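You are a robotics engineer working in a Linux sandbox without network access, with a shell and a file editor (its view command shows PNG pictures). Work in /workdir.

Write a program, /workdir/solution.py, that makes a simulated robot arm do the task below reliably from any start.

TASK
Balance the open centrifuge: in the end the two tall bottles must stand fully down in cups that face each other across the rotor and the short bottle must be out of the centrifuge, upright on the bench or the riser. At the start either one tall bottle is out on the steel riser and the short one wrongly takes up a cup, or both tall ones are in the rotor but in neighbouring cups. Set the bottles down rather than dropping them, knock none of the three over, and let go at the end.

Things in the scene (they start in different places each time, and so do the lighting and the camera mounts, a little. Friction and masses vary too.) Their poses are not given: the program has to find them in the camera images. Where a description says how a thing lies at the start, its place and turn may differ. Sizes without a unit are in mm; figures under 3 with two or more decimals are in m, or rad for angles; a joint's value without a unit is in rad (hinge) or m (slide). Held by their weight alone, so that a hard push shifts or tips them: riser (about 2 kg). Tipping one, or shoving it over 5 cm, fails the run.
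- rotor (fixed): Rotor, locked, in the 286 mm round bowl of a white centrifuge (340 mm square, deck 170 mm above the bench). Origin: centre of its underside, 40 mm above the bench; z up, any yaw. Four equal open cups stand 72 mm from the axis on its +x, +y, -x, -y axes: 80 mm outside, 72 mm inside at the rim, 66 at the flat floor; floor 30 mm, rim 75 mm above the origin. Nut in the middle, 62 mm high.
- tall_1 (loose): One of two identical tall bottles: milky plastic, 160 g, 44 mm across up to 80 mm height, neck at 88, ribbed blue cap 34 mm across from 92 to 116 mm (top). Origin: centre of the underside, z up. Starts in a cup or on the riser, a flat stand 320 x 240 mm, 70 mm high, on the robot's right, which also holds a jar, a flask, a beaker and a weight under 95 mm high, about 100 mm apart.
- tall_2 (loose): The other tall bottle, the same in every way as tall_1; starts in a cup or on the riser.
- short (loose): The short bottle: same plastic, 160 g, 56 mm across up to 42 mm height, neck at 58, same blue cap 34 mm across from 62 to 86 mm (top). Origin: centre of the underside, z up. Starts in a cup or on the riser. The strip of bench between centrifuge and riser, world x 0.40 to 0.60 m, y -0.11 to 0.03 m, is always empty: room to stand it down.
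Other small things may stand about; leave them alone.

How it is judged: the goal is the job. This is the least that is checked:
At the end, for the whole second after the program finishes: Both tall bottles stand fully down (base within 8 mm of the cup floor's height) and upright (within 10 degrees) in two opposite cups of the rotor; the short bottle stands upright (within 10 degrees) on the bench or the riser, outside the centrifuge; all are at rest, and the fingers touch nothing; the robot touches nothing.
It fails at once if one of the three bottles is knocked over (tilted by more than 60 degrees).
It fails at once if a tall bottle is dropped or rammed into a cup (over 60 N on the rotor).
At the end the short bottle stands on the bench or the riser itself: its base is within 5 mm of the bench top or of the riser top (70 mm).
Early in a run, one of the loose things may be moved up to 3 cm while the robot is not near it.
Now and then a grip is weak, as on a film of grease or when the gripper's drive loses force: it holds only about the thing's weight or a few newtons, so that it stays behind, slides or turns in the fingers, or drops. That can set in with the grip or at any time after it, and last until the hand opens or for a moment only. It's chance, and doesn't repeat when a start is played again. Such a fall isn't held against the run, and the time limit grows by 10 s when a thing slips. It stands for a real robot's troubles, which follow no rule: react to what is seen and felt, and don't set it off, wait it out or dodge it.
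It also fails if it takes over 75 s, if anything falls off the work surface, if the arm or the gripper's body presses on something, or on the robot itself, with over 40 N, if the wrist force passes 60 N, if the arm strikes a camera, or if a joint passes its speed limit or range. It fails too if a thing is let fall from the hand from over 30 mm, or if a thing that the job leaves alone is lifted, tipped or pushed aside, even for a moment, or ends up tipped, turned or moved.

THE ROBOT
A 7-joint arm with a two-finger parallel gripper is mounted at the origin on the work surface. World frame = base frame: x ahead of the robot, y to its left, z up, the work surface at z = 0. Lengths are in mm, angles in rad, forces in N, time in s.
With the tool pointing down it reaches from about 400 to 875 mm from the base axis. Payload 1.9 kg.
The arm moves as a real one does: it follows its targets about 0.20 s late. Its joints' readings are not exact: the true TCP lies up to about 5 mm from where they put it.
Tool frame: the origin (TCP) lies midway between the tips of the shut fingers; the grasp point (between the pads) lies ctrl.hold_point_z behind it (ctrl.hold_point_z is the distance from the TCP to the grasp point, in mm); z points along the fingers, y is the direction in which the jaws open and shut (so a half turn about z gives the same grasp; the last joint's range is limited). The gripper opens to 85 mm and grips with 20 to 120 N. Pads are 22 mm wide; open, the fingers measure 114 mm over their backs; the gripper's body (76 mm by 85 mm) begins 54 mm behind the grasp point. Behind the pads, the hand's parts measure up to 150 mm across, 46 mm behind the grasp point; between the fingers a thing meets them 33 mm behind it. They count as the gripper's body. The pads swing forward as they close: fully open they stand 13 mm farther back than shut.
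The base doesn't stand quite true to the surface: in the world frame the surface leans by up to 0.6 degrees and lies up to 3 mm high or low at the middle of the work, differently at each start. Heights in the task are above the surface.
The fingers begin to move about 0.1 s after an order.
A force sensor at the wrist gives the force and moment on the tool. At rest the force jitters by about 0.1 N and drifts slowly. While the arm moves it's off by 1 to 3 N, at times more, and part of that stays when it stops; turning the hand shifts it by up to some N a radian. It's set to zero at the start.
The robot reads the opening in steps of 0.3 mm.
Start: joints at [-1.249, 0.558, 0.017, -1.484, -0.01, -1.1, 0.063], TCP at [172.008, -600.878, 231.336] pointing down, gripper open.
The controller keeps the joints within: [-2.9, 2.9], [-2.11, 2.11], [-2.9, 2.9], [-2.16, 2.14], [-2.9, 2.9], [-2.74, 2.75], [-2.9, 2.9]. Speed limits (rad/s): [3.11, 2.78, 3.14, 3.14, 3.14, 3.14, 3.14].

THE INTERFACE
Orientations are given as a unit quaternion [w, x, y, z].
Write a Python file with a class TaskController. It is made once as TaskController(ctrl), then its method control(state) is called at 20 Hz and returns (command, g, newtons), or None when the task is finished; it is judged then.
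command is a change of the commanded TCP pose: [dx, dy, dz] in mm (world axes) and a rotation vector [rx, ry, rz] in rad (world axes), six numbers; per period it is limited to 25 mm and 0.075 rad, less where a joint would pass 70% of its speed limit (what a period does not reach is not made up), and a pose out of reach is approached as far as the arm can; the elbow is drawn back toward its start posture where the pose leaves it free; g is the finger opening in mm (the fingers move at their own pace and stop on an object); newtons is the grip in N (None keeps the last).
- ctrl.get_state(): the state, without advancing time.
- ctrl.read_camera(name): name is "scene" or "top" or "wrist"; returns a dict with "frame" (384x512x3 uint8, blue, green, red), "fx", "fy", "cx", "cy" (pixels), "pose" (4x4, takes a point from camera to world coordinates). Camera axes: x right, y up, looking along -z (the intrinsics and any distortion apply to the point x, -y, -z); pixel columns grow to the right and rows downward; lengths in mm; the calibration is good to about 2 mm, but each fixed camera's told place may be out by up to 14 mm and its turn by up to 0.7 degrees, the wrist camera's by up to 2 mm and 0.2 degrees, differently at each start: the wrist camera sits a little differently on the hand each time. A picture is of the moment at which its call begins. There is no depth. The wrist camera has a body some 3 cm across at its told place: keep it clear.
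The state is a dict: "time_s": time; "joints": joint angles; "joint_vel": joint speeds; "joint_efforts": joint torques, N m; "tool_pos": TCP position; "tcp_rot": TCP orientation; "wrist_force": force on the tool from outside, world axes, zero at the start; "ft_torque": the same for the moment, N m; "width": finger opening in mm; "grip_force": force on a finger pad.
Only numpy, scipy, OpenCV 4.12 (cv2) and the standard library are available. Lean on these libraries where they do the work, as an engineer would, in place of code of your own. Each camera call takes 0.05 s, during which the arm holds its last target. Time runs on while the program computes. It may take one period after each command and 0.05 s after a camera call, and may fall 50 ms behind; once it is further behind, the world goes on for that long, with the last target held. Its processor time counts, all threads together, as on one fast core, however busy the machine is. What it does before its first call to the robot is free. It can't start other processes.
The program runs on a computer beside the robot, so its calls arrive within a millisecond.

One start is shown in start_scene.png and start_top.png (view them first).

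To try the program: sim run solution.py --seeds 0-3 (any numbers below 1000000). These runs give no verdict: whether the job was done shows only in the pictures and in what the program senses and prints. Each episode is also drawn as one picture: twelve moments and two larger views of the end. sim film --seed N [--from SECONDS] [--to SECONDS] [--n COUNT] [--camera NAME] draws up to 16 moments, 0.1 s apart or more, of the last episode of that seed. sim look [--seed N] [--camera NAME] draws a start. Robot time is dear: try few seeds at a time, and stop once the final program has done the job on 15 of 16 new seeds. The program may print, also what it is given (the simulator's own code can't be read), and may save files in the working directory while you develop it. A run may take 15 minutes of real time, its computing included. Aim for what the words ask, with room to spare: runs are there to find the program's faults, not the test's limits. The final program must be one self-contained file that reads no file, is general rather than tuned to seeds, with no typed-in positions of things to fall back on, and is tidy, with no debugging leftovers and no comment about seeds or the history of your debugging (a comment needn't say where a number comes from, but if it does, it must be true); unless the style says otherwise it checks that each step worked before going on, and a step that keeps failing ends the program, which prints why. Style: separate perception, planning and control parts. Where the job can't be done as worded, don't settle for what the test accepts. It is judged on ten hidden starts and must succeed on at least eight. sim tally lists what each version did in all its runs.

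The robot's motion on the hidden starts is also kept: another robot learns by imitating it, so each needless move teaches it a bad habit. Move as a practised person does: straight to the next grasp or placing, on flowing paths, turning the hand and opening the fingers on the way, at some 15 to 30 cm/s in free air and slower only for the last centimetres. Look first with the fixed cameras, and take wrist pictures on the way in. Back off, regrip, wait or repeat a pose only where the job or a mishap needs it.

View /workdir/start_scene.png

View /workdir/start_top.png

```bash
cd /workdir; ls -la; sim --help; sim run --help; sim look --help; sim film --help; nproc; python3 -V
```

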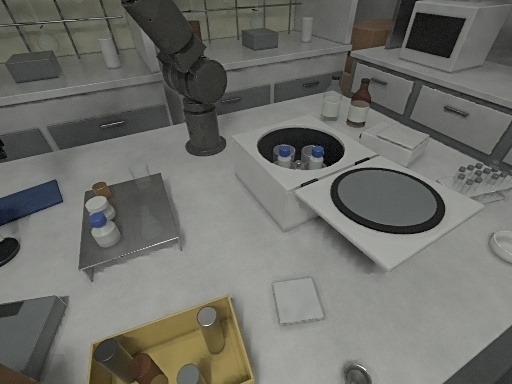

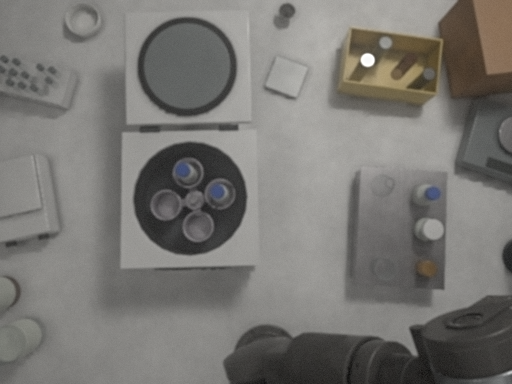

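```text
total 512
drwxr-xr-x  3 agent agent   4096 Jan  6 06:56 .
drwxr-xr-x 23 root  root    4096 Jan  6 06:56 ..
drwxr-xr-x  2 agent agent   4096 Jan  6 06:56 pics
-rw-r--r--  1 agent agent 263442 Jan  1  1970 start_scene.png
-rw-r--r--  1 agent agent 243175 Jan  1  1970 start_top.png
usage: sim [-h] {run,look,film,tally} ...

positional arguments:
  {run,look,film,tally}

options:
  -h, --help            show this help message and exit
usage: sim run [-h] [--seeds SEEDS] [--film] program

positional arguments:
  program

options:
  -h, --help     show this help message and exit
  --seeds SEEDS
  --film
usage: sim look [-h] [--seed SEED] [--camera CAMERA]

options:
  -h, --help       show this help message and exit
  --seed SEED
  --camera CAMERA
usage: sim film [-h] [--seed SEED] [--from START] [--to STOP] [--n N]
                [--camera CAMERA]

options:
  -h, --help       show this help message and exit
  --seed SEED
  --from START
  --to STOP
  --n N
  --camera CAMERA
4
Python 3.13.15
```

```bash
cd /workdir; for s in 0 1 2 3; do sim look --seed $s --camera top; done; sim look --seed 1 --camera wrist;  sim look --seed 1; ls pics; sim tally
```

```text
picture: /workdir/pics/look_1.png
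picture: /workdir/pics/look_2.png
picture: /workdir/pics/look_3.png
picture: /workdir/pics/look_4.png
picture: /workdir/pics/look_5.png
picture: /workdir/pics/look_6.png
look_1.png
look_2.png
look_3.png
look_4.png
look_5.png
look_6.png
no runs yet
```

```bash
cd /workdir; cat > mont.py <<'E'
import sys,cv2,numpy as np
out=sys.argv[1]; cols=int(sys.argv[2]); sc=float(sys.argv[3])
ims=[cv2.imread(f) for f in sys.argv[4:]]
ims=[cv2.resize(i,None,fx=sc,fy=sc,interpolation=cv2.INTER_CUBIC) for i in ims]
while len(ims)%cols: ims.append(np.zeros_like(ims[0]))
cv2.imwrite(out,np.vstack([np.hstack(ims[i:i+cols]) for i in range(0,len(ims),cols)]))
E
python3 mont.py m.png 3 1 pics/look_[1-6].png; python3 -c "import cv2;print(cv2.imread('pics/look_1.png').shape)"
```

View /workdir/m.png

```text
(384, 512, 3)
```

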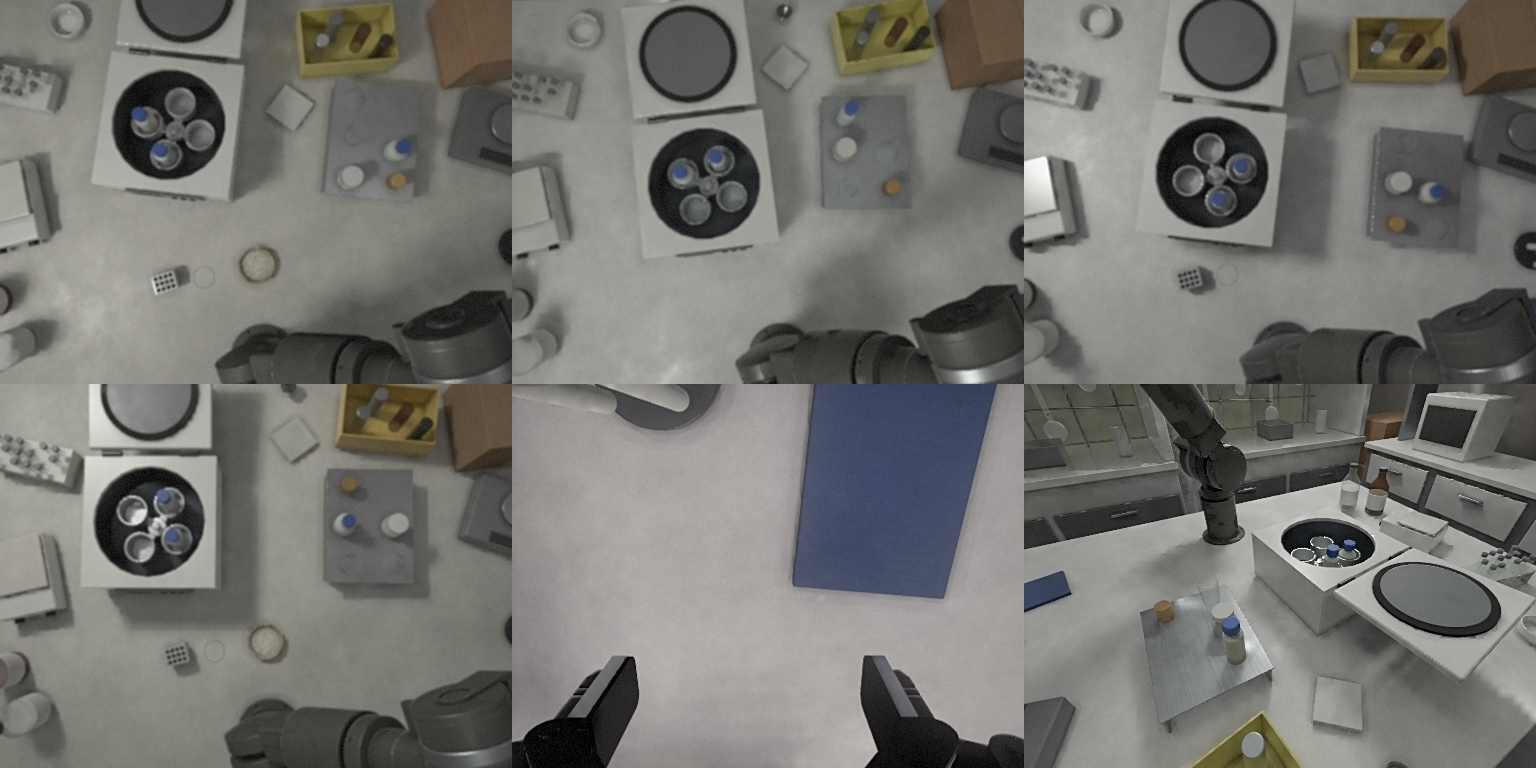

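```bash
cd /workdir; mkdir -p data; cat > rec0.py <<'E'
import pickle,time,numpy as np
class TaskController:
    def __init__(s,ctrl):
        s.c=ctrl
        print([a for a in dir(ctrl) if not a.startswith('_')], ctrl.hold_point_z)
    def control(s,st):
        d={n:s.c.read_camera(n) for n in('top','scene','wrist')}
        d['state']=st
        np.set_printoptions(precision=3,suppress=True)
        print(st)
        for n in('top','scene','wrist'): print(n,{k:v for k,v in d[n].items() if k!='frame'})
        pickle.dump(d,open('/workdir/data/s_%d.pkl'%time.time_ns(),'wb'))
        return None
E
time sim run rec0.py --seeds 0-1; ls data pics
```

```text
seed 0: ran (1.45 s)
  peaks (forces smoothed over 0.04 s; joint_speed as a share of its limit): {'wrist_N': 0.07, 'joint_speed': 0.0}
  printed:
    ['PlanningError', 'get_state', 'hold_point_z', 'read_camera'] 18.700000000000003
    {'time_s': 0.0, 'joints': array([-1.249,  0.559,  0.017, -1.485, -0.01 , -1.1  ,  0.063]), 'joint_vel': array([-0.001, -0.001, -0.   , -0.001,  0.001,  0.002, -0.   ]), 'joint_efforts': array([ -0.151, -77.   ,  -2.37 ,  19.85 ,  -0.719,   0.007,   0.018]), 'tool_pos': array([ 171.98 , -600.517,  230.419]), 'tcp_rot': array([-0.001,  0.798, -0.602, -0.001]), 'wrist_force': array([0., 0., 0.]), 'ft_torque': array([-0.002, -0.001, -0.003]), 'grip_force': 0.0, 'width': 85.526}
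    top {'fx': 429.1242843788386, 'fy': 429.1242843788386, 'cx': 257.1331746585307, 'cy': 181.84828745017413, 'pose': array([[  -0.013,    0.995,   -0.101,  370.264],
           [  -1.   ,   -0.013,   -0.003,   13.144],
           [  -0.004,    0.101,    0.995, 1231.231],
           [   0.   ,    0.   ,    0.   ,    1.   ]])}
    scene {'fx': 261.2490864049718, 'fy': 261.2490864049718, 'cx': 259.61391064394957, 'cy': 190.4893240398729, 'pose': array([[   0.46 ,   -0.586,    0.667, 1009.721],
           [   0.888,    0.294,   -0.354, -257.959],
           [   0.011,    0.755,    0.656,  627.651],
           [   0.   ,    0.   ,    0.   ,    1.   ]])}
    wrist {'fx': 391.1028809834664, 'fy': 391.1028809834664, 'cx': 255.6311669435307, 'cy': 192.86705443199364, 'pose': array([[  -0.961,    0.26 ,    0.09 ,  189.708],
           [  -0.275,   -0.911,   -0.308, -680.58 ],
           [   0.001,   -0.321,    0.947,  373.263],
           [   0.   ,    0.   ,    0.   ,    1.   ]])}
seed 1: ran (1.45 s)
  peaks (forces smoothed over 0.04 s; joint_speed as a share of its limit): {'wrist_N': 0.08, 'joint_speed': 0.0}
  printed:
    ['PlanningError', 'get_state', 'hold_point_z', 'read_camera'] 18.700000000000003
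    {'time_s': 0.0, 'joints': array([-1.249,  0.559,  0.017, -1.485, -0.01 , -1.1  ,  0.063]), 'joint_vel': array([-0.001, -0.001,  0.001,  0.   ,  0.001,  0.001,  0.   ]), 'joint_efforts': array([  0.378, -76.783,  -2.199,  15.041,  -0.681,   0.008,   0.018]), 'tool_pos': array([ 171.966, -600.526,  230.396]), 'tcp_rot': array([-0.001,  0.799, -0.602, -0.001]), 'wrist_force': array([0., 0., 0.]), 'ft_torque': array([ 0.002, -0.006,  0.002]), 'grip_force': 0.0, 'width': 85.526}
    top {'fx': 429.1242843788386, 'fy': 429.1242843788386, 'cx': 257.1331746585307, 'cy': 181.84828745017413, 'pose': array([[  -0.02 ,    0.994,   -0.104,  352.952],
           [  -1.   ,   -0.021,   -0.005,   34.271],
           [  -0.008,    0.103,    0.995, 1244.231],
           [   0.   ,    0.   ,    0.   ,    1.   ]])}
    scene {'fx': 261.2490864049718, 'fy': 261.2490864049718, 'cx': 259.61391064394957, 'cy': 190.4893240398729, 'pose': array([[   0.491,   -0.545,    0.68 , 1020.646],
           [   0.871,    0.3  ,   -0.388, -273.222],
           [   0.007,    0.783,    0.622,  576.147],
           [   0.   ,    0.   ,    0.   ,    1.   ]])}
    wrist {'fx': 391.1028809834664, 'fy': 391.1028809834664, 'cx': 255.6311669435307, 'cy': 192.86705443199364, 'pose': array([[  -0.961,    0.26 ,    0.09 ,  189.694],
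           [  -0.275,   -0.911,   -0.308, -680.582],
           [   0.001,   -0.321,    0.947,  373.286],
           [   0.   ,    0.   ,    0.   ,    1.   ]])}
2 run
data:
s_1799218644069274067.pkl
s_1799218644221432896.pkl

pics:
look_1.png
look_2.png
look_3.png
look_4.png
look_5.png
look_6.png

real	0m3.953s
user	0m0.022s
sys	0m0.009s
```

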